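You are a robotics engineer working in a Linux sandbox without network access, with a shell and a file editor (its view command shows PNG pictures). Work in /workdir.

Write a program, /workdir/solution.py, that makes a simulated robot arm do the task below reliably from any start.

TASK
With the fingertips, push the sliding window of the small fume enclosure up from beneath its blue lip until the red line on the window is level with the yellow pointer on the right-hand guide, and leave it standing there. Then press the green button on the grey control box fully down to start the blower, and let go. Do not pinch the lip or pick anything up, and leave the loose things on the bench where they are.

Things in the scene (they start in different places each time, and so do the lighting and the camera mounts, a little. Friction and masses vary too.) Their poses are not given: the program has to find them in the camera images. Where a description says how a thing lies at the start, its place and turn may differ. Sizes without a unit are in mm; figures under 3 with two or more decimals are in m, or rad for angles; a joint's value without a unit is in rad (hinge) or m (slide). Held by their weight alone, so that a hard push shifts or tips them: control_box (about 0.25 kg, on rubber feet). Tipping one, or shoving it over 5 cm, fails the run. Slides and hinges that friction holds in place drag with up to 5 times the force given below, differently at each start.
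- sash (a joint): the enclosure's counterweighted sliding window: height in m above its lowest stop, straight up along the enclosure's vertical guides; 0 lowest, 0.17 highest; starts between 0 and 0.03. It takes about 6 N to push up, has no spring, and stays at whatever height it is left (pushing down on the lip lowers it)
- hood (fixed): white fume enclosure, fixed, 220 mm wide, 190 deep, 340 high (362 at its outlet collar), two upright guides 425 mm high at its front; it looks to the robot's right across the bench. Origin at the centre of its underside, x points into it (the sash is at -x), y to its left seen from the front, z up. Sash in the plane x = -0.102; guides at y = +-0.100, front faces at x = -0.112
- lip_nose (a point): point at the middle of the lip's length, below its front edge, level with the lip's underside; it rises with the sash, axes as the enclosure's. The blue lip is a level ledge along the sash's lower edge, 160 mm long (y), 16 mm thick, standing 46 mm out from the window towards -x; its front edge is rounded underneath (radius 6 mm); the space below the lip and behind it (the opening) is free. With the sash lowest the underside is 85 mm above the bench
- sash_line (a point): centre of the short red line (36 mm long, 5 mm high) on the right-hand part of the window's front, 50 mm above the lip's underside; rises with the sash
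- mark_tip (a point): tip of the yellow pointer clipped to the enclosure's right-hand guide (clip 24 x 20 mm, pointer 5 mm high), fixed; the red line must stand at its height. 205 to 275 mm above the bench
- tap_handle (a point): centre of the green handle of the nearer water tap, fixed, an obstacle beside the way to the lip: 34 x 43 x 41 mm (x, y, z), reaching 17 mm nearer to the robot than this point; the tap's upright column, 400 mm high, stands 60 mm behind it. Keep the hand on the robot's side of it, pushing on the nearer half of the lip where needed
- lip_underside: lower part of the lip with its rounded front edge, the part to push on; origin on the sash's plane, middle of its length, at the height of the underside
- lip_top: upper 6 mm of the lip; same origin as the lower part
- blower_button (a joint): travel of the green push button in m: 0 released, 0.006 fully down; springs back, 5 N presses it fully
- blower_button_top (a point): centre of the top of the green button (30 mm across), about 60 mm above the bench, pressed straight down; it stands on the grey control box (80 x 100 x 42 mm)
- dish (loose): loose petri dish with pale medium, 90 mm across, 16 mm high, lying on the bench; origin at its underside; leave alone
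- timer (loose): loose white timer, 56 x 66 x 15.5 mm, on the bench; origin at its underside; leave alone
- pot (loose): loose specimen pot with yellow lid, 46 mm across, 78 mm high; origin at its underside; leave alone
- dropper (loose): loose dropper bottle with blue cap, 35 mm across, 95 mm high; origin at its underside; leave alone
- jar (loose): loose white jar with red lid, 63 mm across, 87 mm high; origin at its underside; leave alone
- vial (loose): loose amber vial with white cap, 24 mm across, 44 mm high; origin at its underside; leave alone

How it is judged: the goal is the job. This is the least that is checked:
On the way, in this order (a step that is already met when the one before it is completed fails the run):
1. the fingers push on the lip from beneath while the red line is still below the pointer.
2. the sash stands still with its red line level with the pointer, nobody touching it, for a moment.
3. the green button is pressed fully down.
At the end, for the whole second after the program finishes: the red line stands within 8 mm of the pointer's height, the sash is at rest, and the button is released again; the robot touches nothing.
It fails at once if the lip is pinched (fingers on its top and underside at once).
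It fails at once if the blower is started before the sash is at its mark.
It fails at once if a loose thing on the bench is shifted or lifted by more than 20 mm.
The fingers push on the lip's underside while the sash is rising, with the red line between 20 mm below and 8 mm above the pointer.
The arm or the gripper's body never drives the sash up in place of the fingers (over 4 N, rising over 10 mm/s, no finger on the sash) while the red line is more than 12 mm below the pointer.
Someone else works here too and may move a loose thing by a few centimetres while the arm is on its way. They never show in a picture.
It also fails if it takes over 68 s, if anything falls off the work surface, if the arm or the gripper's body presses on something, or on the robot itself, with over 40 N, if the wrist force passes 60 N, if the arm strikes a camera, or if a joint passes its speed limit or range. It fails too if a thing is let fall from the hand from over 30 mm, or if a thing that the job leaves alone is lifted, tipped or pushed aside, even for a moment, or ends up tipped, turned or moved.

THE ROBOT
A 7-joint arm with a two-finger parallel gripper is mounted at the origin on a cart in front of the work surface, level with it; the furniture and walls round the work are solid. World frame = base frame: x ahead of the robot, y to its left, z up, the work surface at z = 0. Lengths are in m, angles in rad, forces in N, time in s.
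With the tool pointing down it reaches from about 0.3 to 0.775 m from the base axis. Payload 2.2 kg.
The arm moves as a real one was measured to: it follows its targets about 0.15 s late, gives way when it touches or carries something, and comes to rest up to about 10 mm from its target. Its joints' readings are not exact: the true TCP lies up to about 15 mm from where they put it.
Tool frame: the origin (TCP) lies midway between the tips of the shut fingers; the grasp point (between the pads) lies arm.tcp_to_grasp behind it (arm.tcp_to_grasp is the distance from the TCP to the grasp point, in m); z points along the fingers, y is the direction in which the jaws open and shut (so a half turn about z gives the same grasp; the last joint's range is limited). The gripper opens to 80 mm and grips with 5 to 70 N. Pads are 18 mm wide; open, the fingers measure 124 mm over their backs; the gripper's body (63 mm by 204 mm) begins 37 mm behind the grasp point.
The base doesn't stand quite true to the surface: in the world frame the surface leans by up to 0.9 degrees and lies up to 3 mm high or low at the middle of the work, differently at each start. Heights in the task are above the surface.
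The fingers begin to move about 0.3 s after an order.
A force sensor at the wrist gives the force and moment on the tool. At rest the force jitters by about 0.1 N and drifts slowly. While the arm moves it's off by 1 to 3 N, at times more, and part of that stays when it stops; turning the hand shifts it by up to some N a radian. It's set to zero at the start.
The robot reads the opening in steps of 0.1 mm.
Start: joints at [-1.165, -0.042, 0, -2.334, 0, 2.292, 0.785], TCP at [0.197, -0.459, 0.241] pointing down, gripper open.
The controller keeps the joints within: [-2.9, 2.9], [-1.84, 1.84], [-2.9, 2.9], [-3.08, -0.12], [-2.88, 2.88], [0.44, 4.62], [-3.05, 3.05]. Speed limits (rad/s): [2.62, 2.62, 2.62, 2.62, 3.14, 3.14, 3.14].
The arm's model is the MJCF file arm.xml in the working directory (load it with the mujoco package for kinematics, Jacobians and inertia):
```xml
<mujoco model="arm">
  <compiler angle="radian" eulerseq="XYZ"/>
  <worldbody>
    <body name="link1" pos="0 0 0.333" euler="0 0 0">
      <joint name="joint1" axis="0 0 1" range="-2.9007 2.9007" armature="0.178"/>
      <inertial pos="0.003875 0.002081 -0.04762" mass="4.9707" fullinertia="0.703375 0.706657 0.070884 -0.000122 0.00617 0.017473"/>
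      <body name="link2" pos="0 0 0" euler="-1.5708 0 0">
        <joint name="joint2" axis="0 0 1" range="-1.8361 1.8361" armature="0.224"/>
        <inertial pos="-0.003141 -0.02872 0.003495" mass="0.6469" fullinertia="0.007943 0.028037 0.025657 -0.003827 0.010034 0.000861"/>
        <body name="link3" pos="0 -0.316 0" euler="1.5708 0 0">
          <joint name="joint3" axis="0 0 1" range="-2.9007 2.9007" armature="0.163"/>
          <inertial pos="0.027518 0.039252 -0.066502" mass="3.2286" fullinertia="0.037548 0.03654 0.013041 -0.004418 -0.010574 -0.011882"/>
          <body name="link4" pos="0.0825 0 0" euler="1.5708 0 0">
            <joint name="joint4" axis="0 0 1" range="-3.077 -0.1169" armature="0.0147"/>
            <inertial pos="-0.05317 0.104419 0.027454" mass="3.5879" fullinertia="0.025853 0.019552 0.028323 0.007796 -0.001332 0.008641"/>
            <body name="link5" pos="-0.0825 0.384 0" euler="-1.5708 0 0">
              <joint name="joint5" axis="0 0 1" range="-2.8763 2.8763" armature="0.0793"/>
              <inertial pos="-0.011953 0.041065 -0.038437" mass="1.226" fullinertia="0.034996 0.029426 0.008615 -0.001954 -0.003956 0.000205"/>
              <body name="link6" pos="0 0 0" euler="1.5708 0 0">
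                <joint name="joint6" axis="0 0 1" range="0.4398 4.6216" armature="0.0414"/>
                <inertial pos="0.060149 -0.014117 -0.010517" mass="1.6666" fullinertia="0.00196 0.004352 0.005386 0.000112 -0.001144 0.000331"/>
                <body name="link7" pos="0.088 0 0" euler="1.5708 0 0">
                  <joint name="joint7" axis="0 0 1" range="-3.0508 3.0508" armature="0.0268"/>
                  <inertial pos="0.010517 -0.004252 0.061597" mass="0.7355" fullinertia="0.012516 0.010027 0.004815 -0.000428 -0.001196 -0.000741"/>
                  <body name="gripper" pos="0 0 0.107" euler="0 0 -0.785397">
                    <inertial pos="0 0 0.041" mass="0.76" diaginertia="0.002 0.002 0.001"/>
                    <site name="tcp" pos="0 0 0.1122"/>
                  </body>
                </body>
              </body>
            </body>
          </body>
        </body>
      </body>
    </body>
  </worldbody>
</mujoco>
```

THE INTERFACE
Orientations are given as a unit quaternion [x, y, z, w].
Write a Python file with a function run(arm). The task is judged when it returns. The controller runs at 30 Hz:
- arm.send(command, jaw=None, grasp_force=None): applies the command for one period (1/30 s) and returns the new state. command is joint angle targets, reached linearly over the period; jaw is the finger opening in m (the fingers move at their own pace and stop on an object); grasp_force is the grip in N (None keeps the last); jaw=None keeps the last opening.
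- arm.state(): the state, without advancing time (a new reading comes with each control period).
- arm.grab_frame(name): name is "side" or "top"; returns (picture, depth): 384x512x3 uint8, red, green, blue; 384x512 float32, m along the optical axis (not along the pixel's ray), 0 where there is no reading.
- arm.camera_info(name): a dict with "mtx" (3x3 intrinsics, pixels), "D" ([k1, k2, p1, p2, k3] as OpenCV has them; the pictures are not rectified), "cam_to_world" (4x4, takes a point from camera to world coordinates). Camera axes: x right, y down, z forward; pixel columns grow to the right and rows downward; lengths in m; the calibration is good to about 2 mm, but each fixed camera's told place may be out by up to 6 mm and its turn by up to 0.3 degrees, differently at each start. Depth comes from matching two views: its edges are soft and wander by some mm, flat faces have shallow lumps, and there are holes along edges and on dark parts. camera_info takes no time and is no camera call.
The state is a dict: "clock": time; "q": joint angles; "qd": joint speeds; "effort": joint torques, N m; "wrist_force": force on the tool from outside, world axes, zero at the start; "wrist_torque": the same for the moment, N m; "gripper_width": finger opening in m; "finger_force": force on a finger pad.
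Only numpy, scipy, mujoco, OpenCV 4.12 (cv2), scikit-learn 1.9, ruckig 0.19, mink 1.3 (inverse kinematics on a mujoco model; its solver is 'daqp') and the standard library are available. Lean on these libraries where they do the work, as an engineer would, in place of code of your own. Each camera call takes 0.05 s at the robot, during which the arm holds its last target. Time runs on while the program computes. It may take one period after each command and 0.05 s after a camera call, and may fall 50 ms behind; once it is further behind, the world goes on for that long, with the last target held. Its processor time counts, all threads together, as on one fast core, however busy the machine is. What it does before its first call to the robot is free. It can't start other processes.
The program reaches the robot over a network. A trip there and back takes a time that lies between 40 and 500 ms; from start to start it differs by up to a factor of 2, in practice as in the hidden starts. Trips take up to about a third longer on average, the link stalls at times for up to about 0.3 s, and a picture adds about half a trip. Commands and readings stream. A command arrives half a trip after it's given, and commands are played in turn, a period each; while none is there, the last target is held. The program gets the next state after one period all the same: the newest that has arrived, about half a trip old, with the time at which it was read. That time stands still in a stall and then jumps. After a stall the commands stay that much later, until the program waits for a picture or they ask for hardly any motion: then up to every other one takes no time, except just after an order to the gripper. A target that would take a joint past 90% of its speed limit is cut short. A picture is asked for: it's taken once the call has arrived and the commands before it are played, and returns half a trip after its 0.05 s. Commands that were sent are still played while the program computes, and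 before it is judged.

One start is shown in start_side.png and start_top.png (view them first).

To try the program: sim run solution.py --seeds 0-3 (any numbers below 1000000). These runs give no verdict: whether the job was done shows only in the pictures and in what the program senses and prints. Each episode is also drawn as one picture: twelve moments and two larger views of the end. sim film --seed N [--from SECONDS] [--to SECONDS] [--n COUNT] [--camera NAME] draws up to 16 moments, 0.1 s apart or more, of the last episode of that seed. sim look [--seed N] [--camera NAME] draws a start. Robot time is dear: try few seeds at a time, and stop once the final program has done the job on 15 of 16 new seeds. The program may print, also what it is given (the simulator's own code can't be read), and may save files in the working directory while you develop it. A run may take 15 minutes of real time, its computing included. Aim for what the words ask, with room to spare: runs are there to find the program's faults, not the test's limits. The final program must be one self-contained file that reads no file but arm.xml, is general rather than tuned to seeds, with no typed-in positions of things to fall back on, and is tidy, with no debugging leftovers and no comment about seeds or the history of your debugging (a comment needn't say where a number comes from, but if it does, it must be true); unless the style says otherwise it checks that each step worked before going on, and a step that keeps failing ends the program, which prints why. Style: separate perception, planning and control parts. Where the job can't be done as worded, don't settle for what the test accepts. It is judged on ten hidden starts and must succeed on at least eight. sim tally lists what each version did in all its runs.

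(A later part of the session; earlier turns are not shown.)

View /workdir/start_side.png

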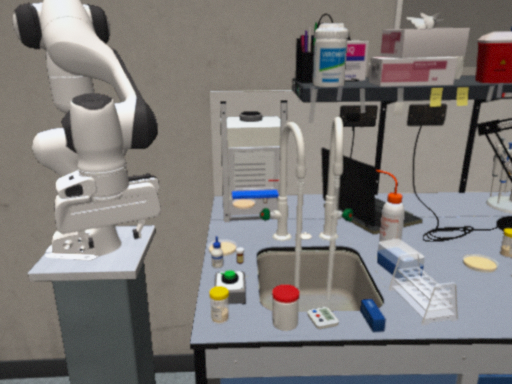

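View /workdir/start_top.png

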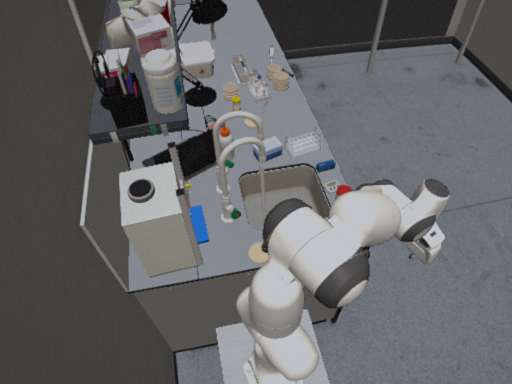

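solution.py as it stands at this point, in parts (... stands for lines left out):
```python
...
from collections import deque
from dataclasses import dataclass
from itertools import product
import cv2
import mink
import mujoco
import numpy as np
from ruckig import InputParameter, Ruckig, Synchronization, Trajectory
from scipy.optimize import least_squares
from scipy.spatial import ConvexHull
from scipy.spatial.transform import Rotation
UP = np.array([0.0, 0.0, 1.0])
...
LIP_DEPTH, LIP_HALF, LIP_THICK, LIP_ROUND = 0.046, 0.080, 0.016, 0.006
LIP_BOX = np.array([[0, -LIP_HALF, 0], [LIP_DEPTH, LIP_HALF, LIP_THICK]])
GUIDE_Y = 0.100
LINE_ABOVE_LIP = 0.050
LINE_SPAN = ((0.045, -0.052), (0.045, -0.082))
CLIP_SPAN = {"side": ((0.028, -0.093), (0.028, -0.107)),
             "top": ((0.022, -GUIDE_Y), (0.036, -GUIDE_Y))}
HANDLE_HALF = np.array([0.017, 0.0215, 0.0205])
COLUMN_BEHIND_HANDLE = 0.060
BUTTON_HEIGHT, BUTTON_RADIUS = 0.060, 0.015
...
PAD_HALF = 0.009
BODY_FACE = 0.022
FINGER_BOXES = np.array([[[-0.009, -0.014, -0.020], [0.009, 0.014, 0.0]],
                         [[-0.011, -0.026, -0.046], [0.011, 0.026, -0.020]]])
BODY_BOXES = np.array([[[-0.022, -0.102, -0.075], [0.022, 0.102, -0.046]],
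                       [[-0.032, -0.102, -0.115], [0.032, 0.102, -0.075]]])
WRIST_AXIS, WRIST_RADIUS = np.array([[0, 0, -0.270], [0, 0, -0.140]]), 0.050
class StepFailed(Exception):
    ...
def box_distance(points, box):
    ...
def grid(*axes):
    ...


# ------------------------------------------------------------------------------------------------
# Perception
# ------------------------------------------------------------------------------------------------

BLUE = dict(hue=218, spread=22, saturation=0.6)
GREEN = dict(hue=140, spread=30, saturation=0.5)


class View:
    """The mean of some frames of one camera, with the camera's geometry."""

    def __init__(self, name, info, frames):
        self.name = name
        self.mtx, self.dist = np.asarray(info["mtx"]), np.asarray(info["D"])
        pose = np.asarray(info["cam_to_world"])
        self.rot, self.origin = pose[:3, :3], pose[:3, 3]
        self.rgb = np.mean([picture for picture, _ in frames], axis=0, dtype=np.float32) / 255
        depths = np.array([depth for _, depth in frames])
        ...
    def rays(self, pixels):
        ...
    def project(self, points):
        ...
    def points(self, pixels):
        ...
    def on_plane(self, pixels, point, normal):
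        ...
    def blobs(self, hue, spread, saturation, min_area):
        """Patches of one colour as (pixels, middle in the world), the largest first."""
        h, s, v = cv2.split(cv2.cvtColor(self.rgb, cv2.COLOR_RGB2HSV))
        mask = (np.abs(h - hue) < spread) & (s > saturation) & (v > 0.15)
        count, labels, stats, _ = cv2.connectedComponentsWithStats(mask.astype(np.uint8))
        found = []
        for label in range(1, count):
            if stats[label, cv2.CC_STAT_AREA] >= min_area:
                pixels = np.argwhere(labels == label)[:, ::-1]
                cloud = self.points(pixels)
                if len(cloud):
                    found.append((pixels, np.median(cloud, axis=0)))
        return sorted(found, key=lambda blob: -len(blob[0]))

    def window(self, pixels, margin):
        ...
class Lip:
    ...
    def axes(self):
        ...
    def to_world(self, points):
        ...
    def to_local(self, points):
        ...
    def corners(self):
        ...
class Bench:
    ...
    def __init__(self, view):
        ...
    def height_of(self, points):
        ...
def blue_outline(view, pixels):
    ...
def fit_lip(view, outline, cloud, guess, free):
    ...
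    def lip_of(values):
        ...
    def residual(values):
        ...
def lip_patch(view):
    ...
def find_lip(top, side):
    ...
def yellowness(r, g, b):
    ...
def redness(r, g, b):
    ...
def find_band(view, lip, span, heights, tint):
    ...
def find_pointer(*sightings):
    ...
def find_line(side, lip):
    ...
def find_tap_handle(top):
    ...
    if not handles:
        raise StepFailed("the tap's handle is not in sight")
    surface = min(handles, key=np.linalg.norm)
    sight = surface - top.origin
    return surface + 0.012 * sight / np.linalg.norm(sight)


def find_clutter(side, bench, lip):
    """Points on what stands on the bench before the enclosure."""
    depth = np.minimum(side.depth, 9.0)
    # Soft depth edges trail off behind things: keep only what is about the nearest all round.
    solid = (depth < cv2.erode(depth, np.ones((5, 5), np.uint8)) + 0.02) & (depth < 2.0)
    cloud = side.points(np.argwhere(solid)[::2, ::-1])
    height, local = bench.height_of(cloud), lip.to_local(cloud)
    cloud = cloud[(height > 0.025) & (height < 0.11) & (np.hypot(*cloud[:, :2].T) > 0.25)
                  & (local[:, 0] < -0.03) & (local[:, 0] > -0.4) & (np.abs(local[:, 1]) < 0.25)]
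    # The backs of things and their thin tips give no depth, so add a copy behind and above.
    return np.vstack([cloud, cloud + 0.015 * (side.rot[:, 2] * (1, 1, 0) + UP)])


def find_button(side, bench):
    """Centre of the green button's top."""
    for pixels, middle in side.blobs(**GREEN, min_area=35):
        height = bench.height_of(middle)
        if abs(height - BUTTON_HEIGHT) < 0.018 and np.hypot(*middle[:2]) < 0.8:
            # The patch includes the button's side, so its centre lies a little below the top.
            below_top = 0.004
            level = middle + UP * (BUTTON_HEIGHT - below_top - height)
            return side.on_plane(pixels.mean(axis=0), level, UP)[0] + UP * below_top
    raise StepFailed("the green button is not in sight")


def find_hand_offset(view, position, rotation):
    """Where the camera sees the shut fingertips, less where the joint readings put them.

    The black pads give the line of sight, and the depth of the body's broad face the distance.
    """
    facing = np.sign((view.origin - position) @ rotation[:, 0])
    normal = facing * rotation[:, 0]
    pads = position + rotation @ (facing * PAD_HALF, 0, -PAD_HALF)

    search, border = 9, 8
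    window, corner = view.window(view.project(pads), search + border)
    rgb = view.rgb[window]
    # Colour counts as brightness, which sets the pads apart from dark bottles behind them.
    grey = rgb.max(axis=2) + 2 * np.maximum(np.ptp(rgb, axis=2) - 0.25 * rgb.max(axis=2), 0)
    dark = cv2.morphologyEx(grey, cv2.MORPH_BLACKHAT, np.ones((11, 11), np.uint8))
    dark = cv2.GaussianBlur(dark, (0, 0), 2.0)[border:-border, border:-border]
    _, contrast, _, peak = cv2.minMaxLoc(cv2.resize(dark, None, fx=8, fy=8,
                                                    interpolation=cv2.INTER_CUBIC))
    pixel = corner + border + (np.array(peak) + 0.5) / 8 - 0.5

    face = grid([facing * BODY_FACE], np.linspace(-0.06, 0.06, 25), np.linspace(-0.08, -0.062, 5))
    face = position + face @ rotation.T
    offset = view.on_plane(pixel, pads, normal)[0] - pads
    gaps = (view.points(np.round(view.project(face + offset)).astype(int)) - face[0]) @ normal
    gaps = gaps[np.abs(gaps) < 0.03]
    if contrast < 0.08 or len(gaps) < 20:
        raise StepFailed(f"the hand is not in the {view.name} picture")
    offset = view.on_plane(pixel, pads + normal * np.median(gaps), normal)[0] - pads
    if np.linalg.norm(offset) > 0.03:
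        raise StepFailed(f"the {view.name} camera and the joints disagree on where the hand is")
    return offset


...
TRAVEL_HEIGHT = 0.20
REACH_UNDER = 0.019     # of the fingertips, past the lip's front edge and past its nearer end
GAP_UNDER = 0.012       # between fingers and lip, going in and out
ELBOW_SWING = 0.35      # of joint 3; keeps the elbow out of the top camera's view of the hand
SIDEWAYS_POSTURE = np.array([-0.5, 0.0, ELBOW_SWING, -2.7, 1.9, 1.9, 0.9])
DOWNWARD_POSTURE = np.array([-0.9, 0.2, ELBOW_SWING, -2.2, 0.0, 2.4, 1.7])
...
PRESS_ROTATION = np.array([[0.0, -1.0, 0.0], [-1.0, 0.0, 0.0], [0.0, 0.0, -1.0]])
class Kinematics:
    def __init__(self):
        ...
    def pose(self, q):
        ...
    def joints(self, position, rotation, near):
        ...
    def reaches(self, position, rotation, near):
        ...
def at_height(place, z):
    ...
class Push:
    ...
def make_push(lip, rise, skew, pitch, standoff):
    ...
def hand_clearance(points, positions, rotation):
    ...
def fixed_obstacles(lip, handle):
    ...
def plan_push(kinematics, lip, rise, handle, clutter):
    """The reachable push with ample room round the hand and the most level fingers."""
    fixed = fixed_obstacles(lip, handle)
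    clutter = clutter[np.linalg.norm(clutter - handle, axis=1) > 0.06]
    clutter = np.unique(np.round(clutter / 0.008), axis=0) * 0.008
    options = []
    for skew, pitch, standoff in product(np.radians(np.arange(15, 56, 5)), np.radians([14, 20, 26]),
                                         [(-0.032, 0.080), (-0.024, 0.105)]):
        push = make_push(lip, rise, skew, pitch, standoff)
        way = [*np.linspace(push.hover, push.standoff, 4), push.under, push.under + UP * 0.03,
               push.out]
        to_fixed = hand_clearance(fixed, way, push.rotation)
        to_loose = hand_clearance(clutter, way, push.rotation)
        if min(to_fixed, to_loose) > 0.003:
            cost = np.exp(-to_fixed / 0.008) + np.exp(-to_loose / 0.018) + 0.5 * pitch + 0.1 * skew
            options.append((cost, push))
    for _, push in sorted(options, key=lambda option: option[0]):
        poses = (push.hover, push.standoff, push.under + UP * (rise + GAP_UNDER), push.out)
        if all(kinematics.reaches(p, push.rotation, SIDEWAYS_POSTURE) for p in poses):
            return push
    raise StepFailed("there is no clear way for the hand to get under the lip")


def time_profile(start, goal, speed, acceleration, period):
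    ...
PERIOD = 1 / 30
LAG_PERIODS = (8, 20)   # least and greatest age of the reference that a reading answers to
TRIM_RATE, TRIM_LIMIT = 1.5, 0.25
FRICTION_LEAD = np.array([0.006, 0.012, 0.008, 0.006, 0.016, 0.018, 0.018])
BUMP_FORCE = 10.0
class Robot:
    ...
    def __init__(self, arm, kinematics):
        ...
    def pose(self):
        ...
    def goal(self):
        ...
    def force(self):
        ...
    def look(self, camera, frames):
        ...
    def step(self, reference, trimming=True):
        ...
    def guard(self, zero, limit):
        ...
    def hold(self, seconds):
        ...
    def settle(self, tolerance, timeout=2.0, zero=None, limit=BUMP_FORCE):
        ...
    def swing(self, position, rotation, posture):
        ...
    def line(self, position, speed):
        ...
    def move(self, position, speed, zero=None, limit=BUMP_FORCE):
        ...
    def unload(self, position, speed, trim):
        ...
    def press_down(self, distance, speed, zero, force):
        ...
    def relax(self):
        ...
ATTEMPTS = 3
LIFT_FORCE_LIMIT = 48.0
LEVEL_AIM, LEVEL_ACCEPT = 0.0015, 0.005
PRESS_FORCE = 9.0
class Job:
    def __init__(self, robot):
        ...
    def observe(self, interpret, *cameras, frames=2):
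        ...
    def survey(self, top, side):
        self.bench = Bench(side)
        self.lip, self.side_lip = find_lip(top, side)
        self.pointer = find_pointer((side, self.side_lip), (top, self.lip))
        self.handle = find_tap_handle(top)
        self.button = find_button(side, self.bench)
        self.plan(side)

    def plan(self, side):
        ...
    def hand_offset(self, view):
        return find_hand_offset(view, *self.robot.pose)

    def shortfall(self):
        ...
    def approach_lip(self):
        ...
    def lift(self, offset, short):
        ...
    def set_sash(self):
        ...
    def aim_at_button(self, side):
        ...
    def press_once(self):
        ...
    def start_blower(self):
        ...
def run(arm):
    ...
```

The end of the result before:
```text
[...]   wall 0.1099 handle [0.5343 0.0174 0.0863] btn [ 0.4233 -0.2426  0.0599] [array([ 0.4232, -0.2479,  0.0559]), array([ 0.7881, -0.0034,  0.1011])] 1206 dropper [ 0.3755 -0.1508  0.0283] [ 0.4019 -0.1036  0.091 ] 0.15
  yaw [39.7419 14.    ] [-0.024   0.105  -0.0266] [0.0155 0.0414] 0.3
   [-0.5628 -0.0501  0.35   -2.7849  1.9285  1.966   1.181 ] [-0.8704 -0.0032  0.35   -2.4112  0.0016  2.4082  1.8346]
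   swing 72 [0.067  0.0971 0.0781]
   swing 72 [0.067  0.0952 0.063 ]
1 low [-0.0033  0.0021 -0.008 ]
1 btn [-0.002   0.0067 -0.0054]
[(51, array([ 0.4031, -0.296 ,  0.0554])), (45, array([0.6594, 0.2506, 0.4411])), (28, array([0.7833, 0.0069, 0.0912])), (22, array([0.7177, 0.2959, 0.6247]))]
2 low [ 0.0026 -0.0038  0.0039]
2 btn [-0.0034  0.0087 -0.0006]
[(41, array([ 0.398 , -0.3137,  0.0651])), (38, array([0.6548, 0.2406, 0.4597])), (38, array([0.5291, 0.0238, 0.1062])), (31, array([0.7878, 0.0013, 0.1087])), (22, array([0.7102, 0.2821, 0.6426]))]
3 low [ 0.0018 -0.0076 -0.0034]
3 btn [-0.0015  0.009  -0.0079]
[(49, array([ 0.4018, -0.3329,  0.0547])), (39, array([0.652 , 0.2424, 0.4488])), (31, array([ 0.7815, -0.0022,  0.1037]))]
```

```bash
cd /workdir; python - <<'E'
s=open('solution.py').read()
def rep(a,b):
    global s
    assert a in s,a
    s=s.replace(a,b)
a=s.index('def find_clutter');b=s.index('def find_button')
s=s[:a]+'''def find_clutter(side, bench):
    """Points round the upright loose things; the dish and the timer lie below the hand's way."""
    turn = np.linspace(0, 2 * np.pi, 12, endpoint=False)
    circle = np.c_[np.cos(turn), np.sin(turn), np.zeros(len(turn))]
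    points = [np.empty((0, 3))]
    for colour, radius, height in UPRIGHT_THINGS:
        for _, middle in side.blobs(**colour, min_area=8, max_area=1200 * (radius / 0.035) ** 2):
            level = bench.height_of(middle)
            if 0.25 * height < level < height + 0.005 and np.hypot(*middle[:2]) < 0.8:
                foot = middle - UP * level + side.rot[:, 2] * (1, 1, 0) * radius / 3
                points += [foot + radius * circle + UP * z for z in (0.6 * height, height)]
    return np.vstack(points)


'''+s[b:]
rep(", min_area=8, max_area=1200 * (radius / 0.035) ** 2):",", min_area=8):")
rep("def find_clutter(side, bench):","def find_clutter(side, bench, lip):")
rep("            if 0.25 * height < level < height + 0.005 and np.hypot(*middle[:2]) < 0.8:","            if 0.25 * height < level < height + 0.005 and lip.to_local(middle)[0] < -0.04:")
rep("GREEN = dict(hue=140, spread=30, saturation=0.5)\n","""GREEN = dict(hue=140, spread=30, saturation=0.5)
# Telling colour, radius and height of the dropper, the pot, the jar and the vial.
UPRIGHT_THINGS = [(dict(hue=222, spread=20, saturation=0.5), 0.0175, 0.095),
                  (dict(hue=52, spread=10, saturation=0.7), 0.023, 0.078),
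                  (dict(hue=0, spread=7, saturation=0.75), 0.0315, 0.087),
                  (dict(hue=18, spread=18, saturation=0.55), 0.012, 0.044)]
""")
rep("mask = (np.abs(h - hue) < spread) & (s > saturation) & (v > 0.15)","mask = (np.abs((h - hue + 180) % 360 - 180) < spread) & (s > saturation) & (v > 0.12)")
rep("if 0.25 * height < level < height + 0.005","if -0.005 < height - level < 0.04")
rep("""    clutter = clutter[np.linalg.norm(clutter - handle, axis=1) > 0.06]
    clutter = np.unique(np.round(clutter / 0.008), axis=0) * 0.008
""","")
rep("[(-0.032, 0.080), (-0.024, 0.105)]","[(-0.032, 0.080), (-0.024, 0.100), (-0.012, 0.115)]")
rep("""            cost = np.exp(-to_fixed / 0.008) + np.exp(-to_loose / 0.018) + 0.5 * pitch + 0.1 * skew
            options.append((cost, push))
""","""            crowding = np.exp(-to_fixed / 0.008) + np.exp(-to_loose / 0.018)
            options.append((crowding + 0.5 * pitch + 0.1 * skew + standoff[1], push))
""")
open('solution.py','w').write(s)
E
python t2.py | grep -v swing | cut -c1-250 | sed 's/\[array.*\])\]//'
cat > rec.py <<'E'

import pickle
np.set_printoptions(precision=4,suppress=True,linewidth=200)
class _Rec:
    def __init__(s,a): s.a=a;s.log=[];s.frames=[]
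    def send(s,q,**k):
        r=s.a.send(q,**k);s.log.append((q,r));return r
    def state(s): return s.a.state()
    def camera_info(s,n): return s.a.camera_info(n)
    def grab_frame(s,n):
        f=s.a.grab_frame(n);s.frames.append((n,f,s.a.state(),len(s.log)));return f
_run=run
def run(arm):
    r=_Rec(arm);G=globals();K=Kinematics()
    def wrap(n,fmt=lambda o,a:o):
        f=G[n]
        def g(*a,**k):
            try:o=f(*a,**k)
            except StepFailed as e: print('RETRY',n,e);raise
            s=arm.state();print('%.1f'%s['clock'],n,fmt(o,a),'| tcp',K.pose(s['q'])[0],'F',s['wrist_force'].round(1));return o
        G[n]=g
    wrap('find_lip',lambda o,a:(o[0].nose,o[1].nose,round(np.degrees(o[0].yaw))))
    wrap('find_band',lambda o,a:(a[0].name,np.array([*o,a[3].mean()])))
    wrap('find_hand_offset');wrap('find_button')
    wrap('plan_push',lambda p,a:(np.degrees([np.arctan2(*p.rotation[:2,2]),np.arcsin(-p.rotation[2,2])]).round(),a[1].to_local(p.standoff),np.array([hand_clearance(o,[p.standoff,p.under],p.rotation) for o in(fixed_obstacles(a[1],a[3]),a[4])])))
    try:_run(r)
    finally:
        i={c:arm.camera_info(c) for c in('top','side')};n='data/r_%d.pkl'%(int(i['side']['cam_to_world'][0][3]*1e7)%100000);print(n)
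        pickle.dump((i,r.frames,r.log),open(n,'wb'))
E
cat solution.py rec.py > dbg.py; sim run dbg.py --seeds 1-2
```

```text
0 [0.4747 0.1577 0.1088] [0.4715 0.1605 0.1065] 81.6 ptr [0.148  0.4561 0.149  0.7012] line 0.0493
  wall 0.1079 handle [0.535  0.0195 0.0973] btn [ 0.4283 -0.3278  0.0607]  120 dropper [ 0.3388 -0.1317  0.0611] [ 0.3738 -0.0967  0.0991] 0.25
  yaw [38.3942 14.    ] [-0.032   0.08   -0.0265] [0.0195 0.0681] 0.37
   [-0.3575 -0.1615  0.35   -2.9094  2.1187  1.9902  1.1523] [-1.0003  0.1407  0.35   -2.2326 -0.0686  2.3637  1.7516]
1 [0.4844 0.1293 0.0958] [0.4909 0.1198 0.0997] 95.6 ptr [0.1615 0.4781 0.1665 0.7343] line 0.0484
  wall 0.1082 handle [0.5354 0.0289 0.0833] btn [ 0.4118 -0.3059  0.0591]  120 dropper [ 0.3491 -0.1356  0.0571] [ 0.3841 -0.1006  0.0951] 0.2
  yaw [34.4419 14.    ] [-0.024   0.1    -0.0268] [0.0146 0.0389] 0.31
   [-0.5506 -0.0711  0.35   -2.811   1.8552  1.9274  1.1858] [-0.9884  0.0674  0.35   -2.3257 -0.0338  2.3888  1.7417]
2 [0.4442 0.078  0.0979] [0.44   0.0785 0.0985] 82.8 ptr [0.1271 0.5109 0.1271 0.6667] line 0.0499
  wall 0.1095 handle [0.5366 0.0224 0.0962] btn [ 0.4067 -0.3181  0.0599]  120 dropper [ 0.3483 -0.1368  0.0601] [ 0.3833 -0.1018  0.0981] 0.18
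  yaw [27.2452 20.    ] [-0.012   0.115  -0.0284] [0.0193 0.0302] 0.3
   [-0.7052 -0.1851  0.35   -2.8664  1.5438  1.8767  1.2626] [-1.0132  0.0767  0.35   -2.3142 -0.0383  2.3859  1.7199]
3 [0.4721 0.106  0.1027] [0.4744 0.11   0.0982] 90.2 ptr [0.1363 0.4964 0.1346 0.5932] line 0.0506
  wall 0.11 handle [0.5335 0.019  0.0862] btn [ 0.4038 -0.331   0.0518]  120 dropper [ 0.36   -0.1537  0.0493] [ 0.395  -0.1187  0.0873] 0.19
  yaw [29.8061 14.    ] [-0.024   0.1    -0.0265] [0.0195 0.046 ] 0.31
   [-0.6472 -0.0658  0.35   -2.806   1.6879  1.861   1.1955] [-1.0357  0.0928  0.35   -2.2939 -0.0461  2.3806  1.7025]
4 [0.4774 0.1218 0.1066] [0.4785 0.1185 0.113 ] 82.4 ptr [0.1525 0.4291 0.1545 0.7481] line 0.0497
  wall 0.1084 handle [0.5306 0.0239 0.0865] btn [ 0.4121 -0.3135  0.0639]  120 dropper [ 0.3618 -0.1497  0.0619] [ 0.3968 -0.1147  0.0999] 0.22
  yaw [37.6424 14.    ] [-0.032   0.08   -0.0265] [0.0195 0.0643] 0.32
   [-0.5045 -0.1402  0.35   -2.8886  1.9615  1.9397  1.171 ] [-0.9997  0.0807  0.35   -2.3091 -0.0403  2.3846  1.7348]
5 [0.5112 0.0985 0.0843] [0.508  0.1033 0.0921] 85.3 ptr [0.1499 0.5184 0.1506 0.6563] line 0.0487
  wall 0.1099 handle [0.5343 0.0174 0.0863] btn [ 0.4233 -0.2426  0.0599]  120 dropper [ 0.3716 -0.1486  0.059 ] [ 0.4066 -0.1136  0.097 ] 0.18
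  yaw [39.7419 14.    ] [-0.012   0.115  -0.0266] [0.0155 0.0484] 0.31
   [-0.5628 -0.0501  0.35   -2.7849  1.9285  1.966   1.181 ] [-0.8704 -0.0032  0.35   -2.4112  0.0016  2.4082  1.8346]
1 low [-0.0033  0.0021 -0.008 ]
1 btn [-0.002   0.0067 -0.0054]
[(51, array([ 0.4031, -0.296 ,  0.0554])), (45, array([0.6594, 0.2506, 0.4411])), (28, array([0.7833, 0.0069, 0.0912])), (22, array([0.7177, 0.2959, 0.6247]))]
2 low [ 0.0026 -0.0038  0.0039]
2 btn [-0.0034  0.0087 -0.0006]
[(41, array([ 0.398 , -0.3137,  0.0651])), (38, array([0.6548, 0.2406, 0.4597])), (38, array([0.5291, 0.0238, 0.1062])), (31, array([0.7878, 0.0013, 0.1087])), (22, array([0.7102, 0.2821, 0.6426]))]
3 low [ 0.0018 -0.0076 -0.0034]
3 btn [-0.0015  0.009  -0.0079]
[(49, array([ 0.4018, -0.3329,  0.0547])), (39, array([0.652 , 0.2424, 0.4488])), (31, array([ 0.7815, -0.0022,  0.1037]))]
seed 1: ran (52.32 s, 0.34 s of it while the program computed)
  peaks (forces smoothed over 0.04 s; joint_speed as a share of its limit): {'wrist_N': 19.08, 'joint_speed': 0.38}
  printed:
    1.6 find_lip (array([0.4842, 0.1293, 0.096 ]), array([0.4908, 0.1195, 0.0997]), 96) | tcp [ 0.1972 -0.459   0.241 ] F [-0.  -0.  -0.1]
    1.6 find_band ('side', array([0.1616, 0.4722, 0.1395])) | tcp [ 0.1972 -0.459   0.241 ] F [-0.  -0.  -0.1]
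    1.6 find_button [ 0.412  -0.3059  0.0592] | tcp [ 0.1972 -0.459   0.241 ] F [-0.  -0.  -0.1]
    1.7 plan_push (array([34., 14.]), array([-0.024 ,  0.1   , -0.0268]), array([0.0146, 0.0402])) | tcp [ 0.1972 -0.459   0.241 ] F [ 0.1  0.  -0.1]
    2.2 find_band ('side', array([0.0484, 0.2873, 0.0495])) | tcp [ 0.1972 -0.459   0.241 ] F [-0.1  0.1  0.1]
    5.5 plan_push (array([34., 14.]), array([-0.024 ,  0.1   , -0.0268]), array([0.0146, 0.041 ])) | tcp [0.4187 0.0878 0.1971] F [-0.5  0.2 -0.5]
    9.4 find_hand_offset [-0.0047  0.0019 -0.0082] | tcp [0.3872 0.0957 0.0727] F [-0.5  0.2 -0.8]
    17.9 find_band ('side', array([0.0671, 0.2857, 0.0678])) | tcp [0.4248 0.139  0.1062] F [  3.4  -3.9 -14.9]
    23.0 find_band ('side', array([0.1529, 0.3174, 0.1543])) | tcp [0.4254 0.1399 0.1932] F [  6.8  -9.4 -14.8]
    24.6 find_band ('side', array([0.1626, 0.3232, 0.1636])) | tcp [0.4257 0.1399 0.2025] F [  7.  -10.4 -14.4]
    28.5 find_band ('side', array([0.1627, 0.3179, 0.1637])) | tcp [0.426  0.097  0.1906] F [-0.3  0.3 -0.8]
    Sash set: the red line stands +1.1 mm from the pointer.
    35.1 find_button [ 0.412  -0.3059  0.0592] | tcp [ 0.4125 -0.306   0.0995] F [-0.2 -0.1  0.5]
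    35.1 find_hand_offset [-0.003   0.0067 -0.0062] | tcp [ 0.4125 -0.306   0.0995] F [-0.2 -0.1  0.5]
    Button pressed with 12.0 N, 1.4 mm deep, 0.7 mm from its centre.
    42.8 find_button [ 0.4129 -0.3066  0.0592] | tcp [ 0.4123 -0.3064  0.0994] F [-0.1 -0.   0.4]
    42.8 find_hand_offset [-0.0028  0.0069 -0.0048] | tcp [ 0.4123 -0.3064  0.0994] F [-0.1 -0.   0.4]
    Button pressed with 13.5 N, 0.1 mm deep, 0.7 mm from its centre.
    Stopped: the button did not go fully down.
    data/r_35268.pkl
seed 2: ran (52.34 s, 0.31 s of it while the program computed)
  peaks (forces smoothed over 0.04 s; joint_speed as a share of its limit): {'wrist_N': 17.69, 'joint_speed': 0.38}
  printed:
    1.2 find_lip (array([0.4442, 0.0781, 0.0978]), array([0.4401, 0.0791, 0.0984]), 83) | tcp [ 0.1972 -0.459   0.241 ] F [-0.1 -0.1 -0. ]
    1.2 find_band ('side', array([0.127 , 0.5051, 0.1395])) | tcp [ 0.1972 -0.459   0.241 ] F [-0.1 -0.1 -0. ]
    1.2 find_button [ 0.4067 -0.3182  0.0599] | tcp [ 0.1972 -0.459   0.241 ] F [-0.1 -0.1 -0. ]
    1.3 plan_push (array([27., 20.]), array([-0.012 ,  0.115 , -0.0284]), array([0.0193, 0.0292])) | tcp [ 0.1972 -0.459   0.241 ] F [-0.  -0.1  0.3]
    1.7 find_band ('side', array([0.0497, 0.2359, 0.0497])) | tcp [ 0.1972 -0.459   0.241 ] F [-0.1 -0.2  0. ]
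    4.5 plan_push (array([27., 20.]), array([-0.012 ,  0.115 , -0.0284]), array([0.0193, 0.0303])) | tcp [0.3694 0.0518 0.197 ] F [ 0.3 -0.4  0.1]
    8.2 find_hand_offset [ 0.0022 -0.0048  0.0039] | tcp [0.3293 0.0801 0.0745] F [-0.2 -0.3 -0.3]
    15.8 find_band ('side', array([0.0701, 0.2823, 0.0703])) | tcp [0.3845 0.1105 0.095 ] F [  6.2   1.7 -14.2]
    20.4 find_band ('side', array([0.1178, 0.2662, 0.1175])) | tcp [0.3821 0.1093 0.1441] F [  5.6   0.5 -14.2]
    24.1 find_band ('side', array([0.1272, 0.1892, 0.1275])) | tcp [0.3823 0.1092 0.1541] F [  2.3  -1.  -14.3]
    28.3 find_band ('side', array([0.1271, 0.1887, 0.1271])) | tcp [0.373  0.0653 0.1405] F [-0.  -0.2 -0.1]
    Sash set: the red line stands +0.1 mm from the pointer.
    35.1 find_button [ 0.4068 -0.3183  0.0599] | tcp [ 0.4068 -0.3183  0.1006] F [-0.1 -0.4 -0.2]
    35.1 find_hand_offset [-0.0041  0.0089 -0.0009] | tcp [ 0.4068 -0.3183  0.1006] F [-0.1 -0.4 -0.2]
    Button pressed with 11.3 N, 1.7 mm deep, 0.5 mm from its centre.
    42.6 find_button [ 0.4067 -0.3181  0.0599] | tcp [ 0.4072 -0.3189  0.0994] F [-0.3 -0.1  0.1]
    42.6 find_hand_offset [-0.0043  0.0086  0.0005] | tcp [ 0.4072 -0.3189  0.0994] F [-0.3 -0.1  0.1]
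    Button pressed with 13.1 N, 0.3 mm deep, 1.1 mm from its centre.
    Stopped: the button did not go fully down.
    data/r_87104.pkl
seed 1 drawn, picture: /workdir/pics/film_11_1.png
seed 2 drawn, picture: /workdir/pics/film_11_2.png
2 run
```

```bash
cd /workdir; cat > v5.py <<'E'
from solution import *
import pickle,sys
np.set_printoptions(precision=4,suppress=True,linewidth=200)
K=Kinematics();rows=[]
for n in sys.argv[1:]:
    info,fr,log=pickle.load(open(f'data/r_{n}.pkl','rb'))
    G={}
    for c,f,s,k in fr:G.setdefault((k,c),[]).append((f,s))
    r=[]
    for (k,c),g in G.items():
        p,R=K.pose(g[-1][1]['q'])
        if k==0 or not(c=='top' or R[2,2]<-.9):continue
        v=View(c,info[c],[f for f,_ in g]);off=find_hand_offset(v,p,R);o=v.project(p)[0].astype(int)-(30,20)
        im=cv2.resize((v.rgb[o[1]:o[1]+60,o[0]:o[0]+60,::-1]*255).astype(np.uint8),None,fx=9,fy=9,interpolation=2)
        f=np.sign((v.origin-p)@R[:,0])
        for x in v.project(p+off+np.r_[grid([f*.009],[-.008,.008],[0,-.018]),grid([f*.019],[-.04,0,.04],[-.046])]@R.T): cv2.circle(im,tuple(((x-o+.5)*9).astype(int).tolist()),2,(0,0,255),-1)
        r.append(im)
    rows.append(np.hstack(r[:3]))
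    for q,s in log[::2]:
        if 37.3<s['clock']<41 and n==sys.argv[1]: print(s['clock'],K.pose(q)[0],K.pose(s['q'])[0],s['wrist_force'].round(1),s['wrist_torque'].round(3))
cv2.imwrite('pics/a.png',np.vstack(rows))
E
python v5.py 35268 87104
```

View /workdir/pics/a.png

View /workdir/pics/film_11_1.png

```text
37.3333 [ 0.4206 -0.3172  0.0649] [ 0.4157 -0.3124  0.0716] [-0.2  0.5  0.1] [-0.004 -0.049  0.007]
37.4 [ 0.4207 -0.3172  0.0639] [ 0.4156 -0.3124  0.0706] [0.4 0.9 0.3] [ 0.017 -0.045 -0.005]
37.4667 [ 0.4207 -0.3171  0.0629] [ 0.4156 -0.3124  0.0699] [-0.1  0.8  1.8] [0.152 0.03  0.013]
37.5333 [ 0.4207 -0.3171  0.0619] [ 0.4156 -0.3124  0.0694] [-0.2  0.7  2. ] [0.131 0.047 0.017]
37.5917 [ 0.4207 -0.3171  0.0609] [ 0.4156 -0.3124  0.0691] [-0.3  1.2  2.4] [0.128 0.051 0.011]
37.6667 [ 0.4207 -0.3171  0.0599] [ 0.4155 -0.3124  0.0686] [-0.3  0.8  2.4] [0.139 0.036 0.003]
37.7333 [ 0.4207 -0.317   0.0589] [ 0.4155 -0.3124  0.068 ] [-0.3  1.2  2.6] [0.152 0.039 0.012]
37.8 [ 0.4207 -0.317   0.0579] [ 0.4155 -0.3124  0.0673] [-0.5  1.1  3.3] [0.176 0.049 0.003]
37.8667 [ 0.4207 -0.317   0.0569] [ 0.4155 -0.3124  0.0666] [-0.7  0.8  3.5] [0.208 0.066 0.001]
37.9333 [ 0.4207 -0.3169  0.0559] [ 0.4155 -0.3123  0.0659] [-1.   1.4  4.2] [ 0.239  0.095 -0.   ]
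37.9917 [ 0.4207 -0.3169  0.0549] [ 0.4155 -0.3123  0.0652] [-0.8  1.5  4. ] [ 0.253  0.087 -0.012]
38.0667 [ 0.4208 -0.3169  0.0539] [ 0.4155 -0.3123  0.0645] [-1.1  1.8  4.4] [0.299 0.113 0.003]
38.1333 [ 0.4208 -0.3169  0.0529] [ 0.4156 -0.3124  0.0641] [-2.   3.6  9.7] [ 0.813  0.409 -0.002]
38.2 [ 0.4208 -0.3168  0.0519] [ 0.4156 -0.3124  0.0641] [-2.   4.   9.2] [0.849 0.459 0.018]
38.2667 [ 0.4208 -0.3168  0.0519] [ 0.4156 -0.3124  0.0641] [-2.1  4.1  9.5] [0.908 0.462 0.021]
38.325 [ 0.4208 -0.3168  0.0519] [ 0.4156 -0.3124  0.064 ] [-2.2  3.9 10.6] [0.942 0.475 0.015]
38.3917 [ 0.4208 -0.3168  0.0519] [ 0.4156 -0.3124  0.064 ] [-2.3  4.1 11.7] [0.963 0.503 0.018]
38.4667 [ 0.4208 -0.3168  0.0519] [ 0.4156 -0.3124  0.064 ] [-2.7  4.3 12. ] [0.981 0.543 0.017]
38.5333 [ 0.4208 -0.3168  0.0519] [ 0.4156 -0.3124  0.064 ] [-2.5  4.4 12.1] [1.01  0.534 0.02 ]
38.6 [ 0.4208 -0.3168  0.0519] [ 0.4156 -0.3124  0.064 ] [-2.7  4.5 12.1] [1.037 0.556 0.016]
38.6583 [ 0.4208 -0.3168  0.0519] [ 0.4156 -0.3124  0.064 ] [-2.6  4.4 12.1] [1.02  0.539 0.01 ]
38.7333 [ 0.4208 -0.3168  0.0519] [ 0.4156 -0.3124  0.064 ] [-2.4  4.4 12.1] [1.011 0.546 0.021]
38.7917 [ 0.4208 -0.3168  0.0519] [ 0.4156 -0.3124  0.064 ] [-2.6  4.4 12.2] [1.034 0.544 0.015]
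38.8583 [ 0.4208 -0.3169  0.0522] [ 0.4156 -0.3124  0.064 ] [-2.6  4.4 12.1] [1.027 0.538 0.017]
38.925 [ 0.4208 -0.3169  0.0541] [ 0.4156 -0.3124  0.064 ] [-2.5  4.2 12.1] [ 1.022  0.549 -0.001]
38.9917 [ 0.4207 -0.317   0.0591] [ 0.4156 -0.3124  0.064 ] [-2.5  4.3 12.3] [1.019 0.541 0.007]
39.0667 [ 0.4198 -0.3156  0.0649] [ 0.4156 -0.3124  0.064 ] [-2.6  4.3 12.1] [1.019 0.549 0.007]
39.1333 [ 0.4167 -0.3111  0.0659] [ 0.4156 -0.3124  0.064 ] [-2.6  4.3 12. ] [1.007 0.563 0.009]
39.1917 [ 0.4162 -0.3094  0.0694] [ 0.4156 -0.3124  0.064 ] [-2.9  4.2 12. ] [0.963 0.624 0.008]
39.2667 [ 0.4162 -0.3093  0.0733] [ 0.4159 -0.3125  0.0642] [-3.8  4.6  9.3] [1.051 0.747 0.016]
39.325 [ 0.4162 -0.3093  0.0773] [ 0.4161 -0.3124  0.0644] [-2.7  2.3  5.1] [0.463 0.58  0.02 ]
39.4 [ 0.4161 -0.3092  0.0813] [ 0.4161 -0.3124  0.0644] [-3.4  1.   4.7] [0.192 0.666 0.02 ]
39.4667 [ 0.4161 -0.3092  0.085 ] [ 0.4161 -0.3124  0.065 ] [-3.3  1.8  3.9] [0.24  0.651 0.007]
39.5333 [ 0.4161 -0.3091  0.0881] [ 0.4163 -0.3125  0.067 ] [-2.8  1.1  3.4] [ 0.233  0.542 -0.001]
39.6 [ 0.4161 -0.3091  0.0899] [ 0.417  -0.3128  0.07  ] [-1.2  0.4  1.1] [0.086 0.246 0.017]
39.6667 [ 0.4161 -0.3091  0.0907] [ 0.4183 -0.3129  0.0736] [ 0.2  0.2 -0.2] [ 0.007 -0.046 -0.005]
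39.725 [ 0.4161 -0.3091  0.0908] [ 0.4192 -0.3129  0.0767] [-0.1  0.7  0.1] [ 0.012 -0.052  0.   ]
39.8 [ 0.4161 -0.3091  0.0908] [ 0.4198 -0.3131  0.0805] [-0.1  1.1  0.6] [ 0.014 -0.055  0.014]
39.85 [ 0.4155 -0.3089  0.0907] [ 0.4199 -0.3132  0.0828] [-1.   0.1  0.3] [ 0.029 -0.041 -0.001]
39.85 [ 0.415  -0.3082  0.0915] [ 0.4199 -0.3132  0.0828] [-1.   0.1  0.3] [ 0.029 -0.041 -0.001]
40.0 [ 0.4142 -0.307   0.0932] [ 0.4195 -0.3132  0.0861] [-0.3 -0.1  0. ] [ 0.012 -0.025 -0.002]
40.0667 [ 0.4131 -0.3055  0.0953] [ 0.4193 -0.3129  0.086 ] [ 0.  -0.3 -0.2] [ 0.007 -0.048  0.001]
40.125 [ 0.412  -0.304   0.0974] [ 0.419  -0.3126  0.0857] [-0.3  0.2 -0.1] [ 0.007 -0.046  0.002]
40.2 [ 0.4111 -0.3029  0.099 ] [ 0.4186 -0.3122  0.0854] [-0.2  0.5  0.1] [ 0.026 -0.034 -0.013]
40.2667 [ 0.4105 -0.3024  0.0998] [ 0.4184 -0.3119  0.0852] [-0.   0.2 -0. ] [-0.01  -0.031 -0.012]
40.3333 [ 0.4102 -0.3023  0.1002] [ 0.4182 -0.3115  0.0853] [-0.2 -0.1 -0. ] [-0.003 -0.035 -0.006]
40.4 [ 0.4099 -0.3024  0.1004] [ 0.4179 -0.3107  0.0861] [-0.1 -0.1  0.3] [-0.015 -0.027  0.   ]
40.4667 [ 0.4096 -0.3026  0.1005] [ 0.4174 -0.3095  0.0877] [ 0.1 -0.1  0.1] [-0.014 -0.041 -0.011]
40.5333 [ 0.4094 -0.3029  0.1004] [ 0.4168 -0.3081  0.0899] [-0.1  0.3 -0.3] [ 0.003 -0.029 -0.   ]
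40.6 [ 0.4092 -0.3033  0.1004] [ 0.416  -0.3068  0.0921] [ 0.5  0.3 -0.3] [ 0.013 -0.023 -0.014]
40.6667 [ 0.409  -0.3036  0.1003] [ 0.4152 -0.3058  0.0938] [-0.2 -0.3 -0.3] [ 0.007 -0.03  -0.002]
40.7333 [ 0.4088 -0.304   0.1002] [ 0.4144 -0.3052  0.0949] [ 0.  -0.1 -0.2] [ 0.026 -0.031  0.001]
40.8 [ 0.4087 -0.3043  0.1002] [ 0.4139 -0.3049  0.0954] [0.  0.5 0.1] [ 0.012 -0.017  0.007]
40.8667 [ 0.4086 -0.3044  0.1004] [ 0.4136 -0.3047  0.0953] [0.  0.3 0.1] [ 0.009 -0.034 -0.01 ]
40.925 [ 0.4085 -0.3046  0.1008] [ 0.4134 -0.3046  0.0952] [0.2 0.5 0.2] [ 0.01  -0.046  0.012]
```

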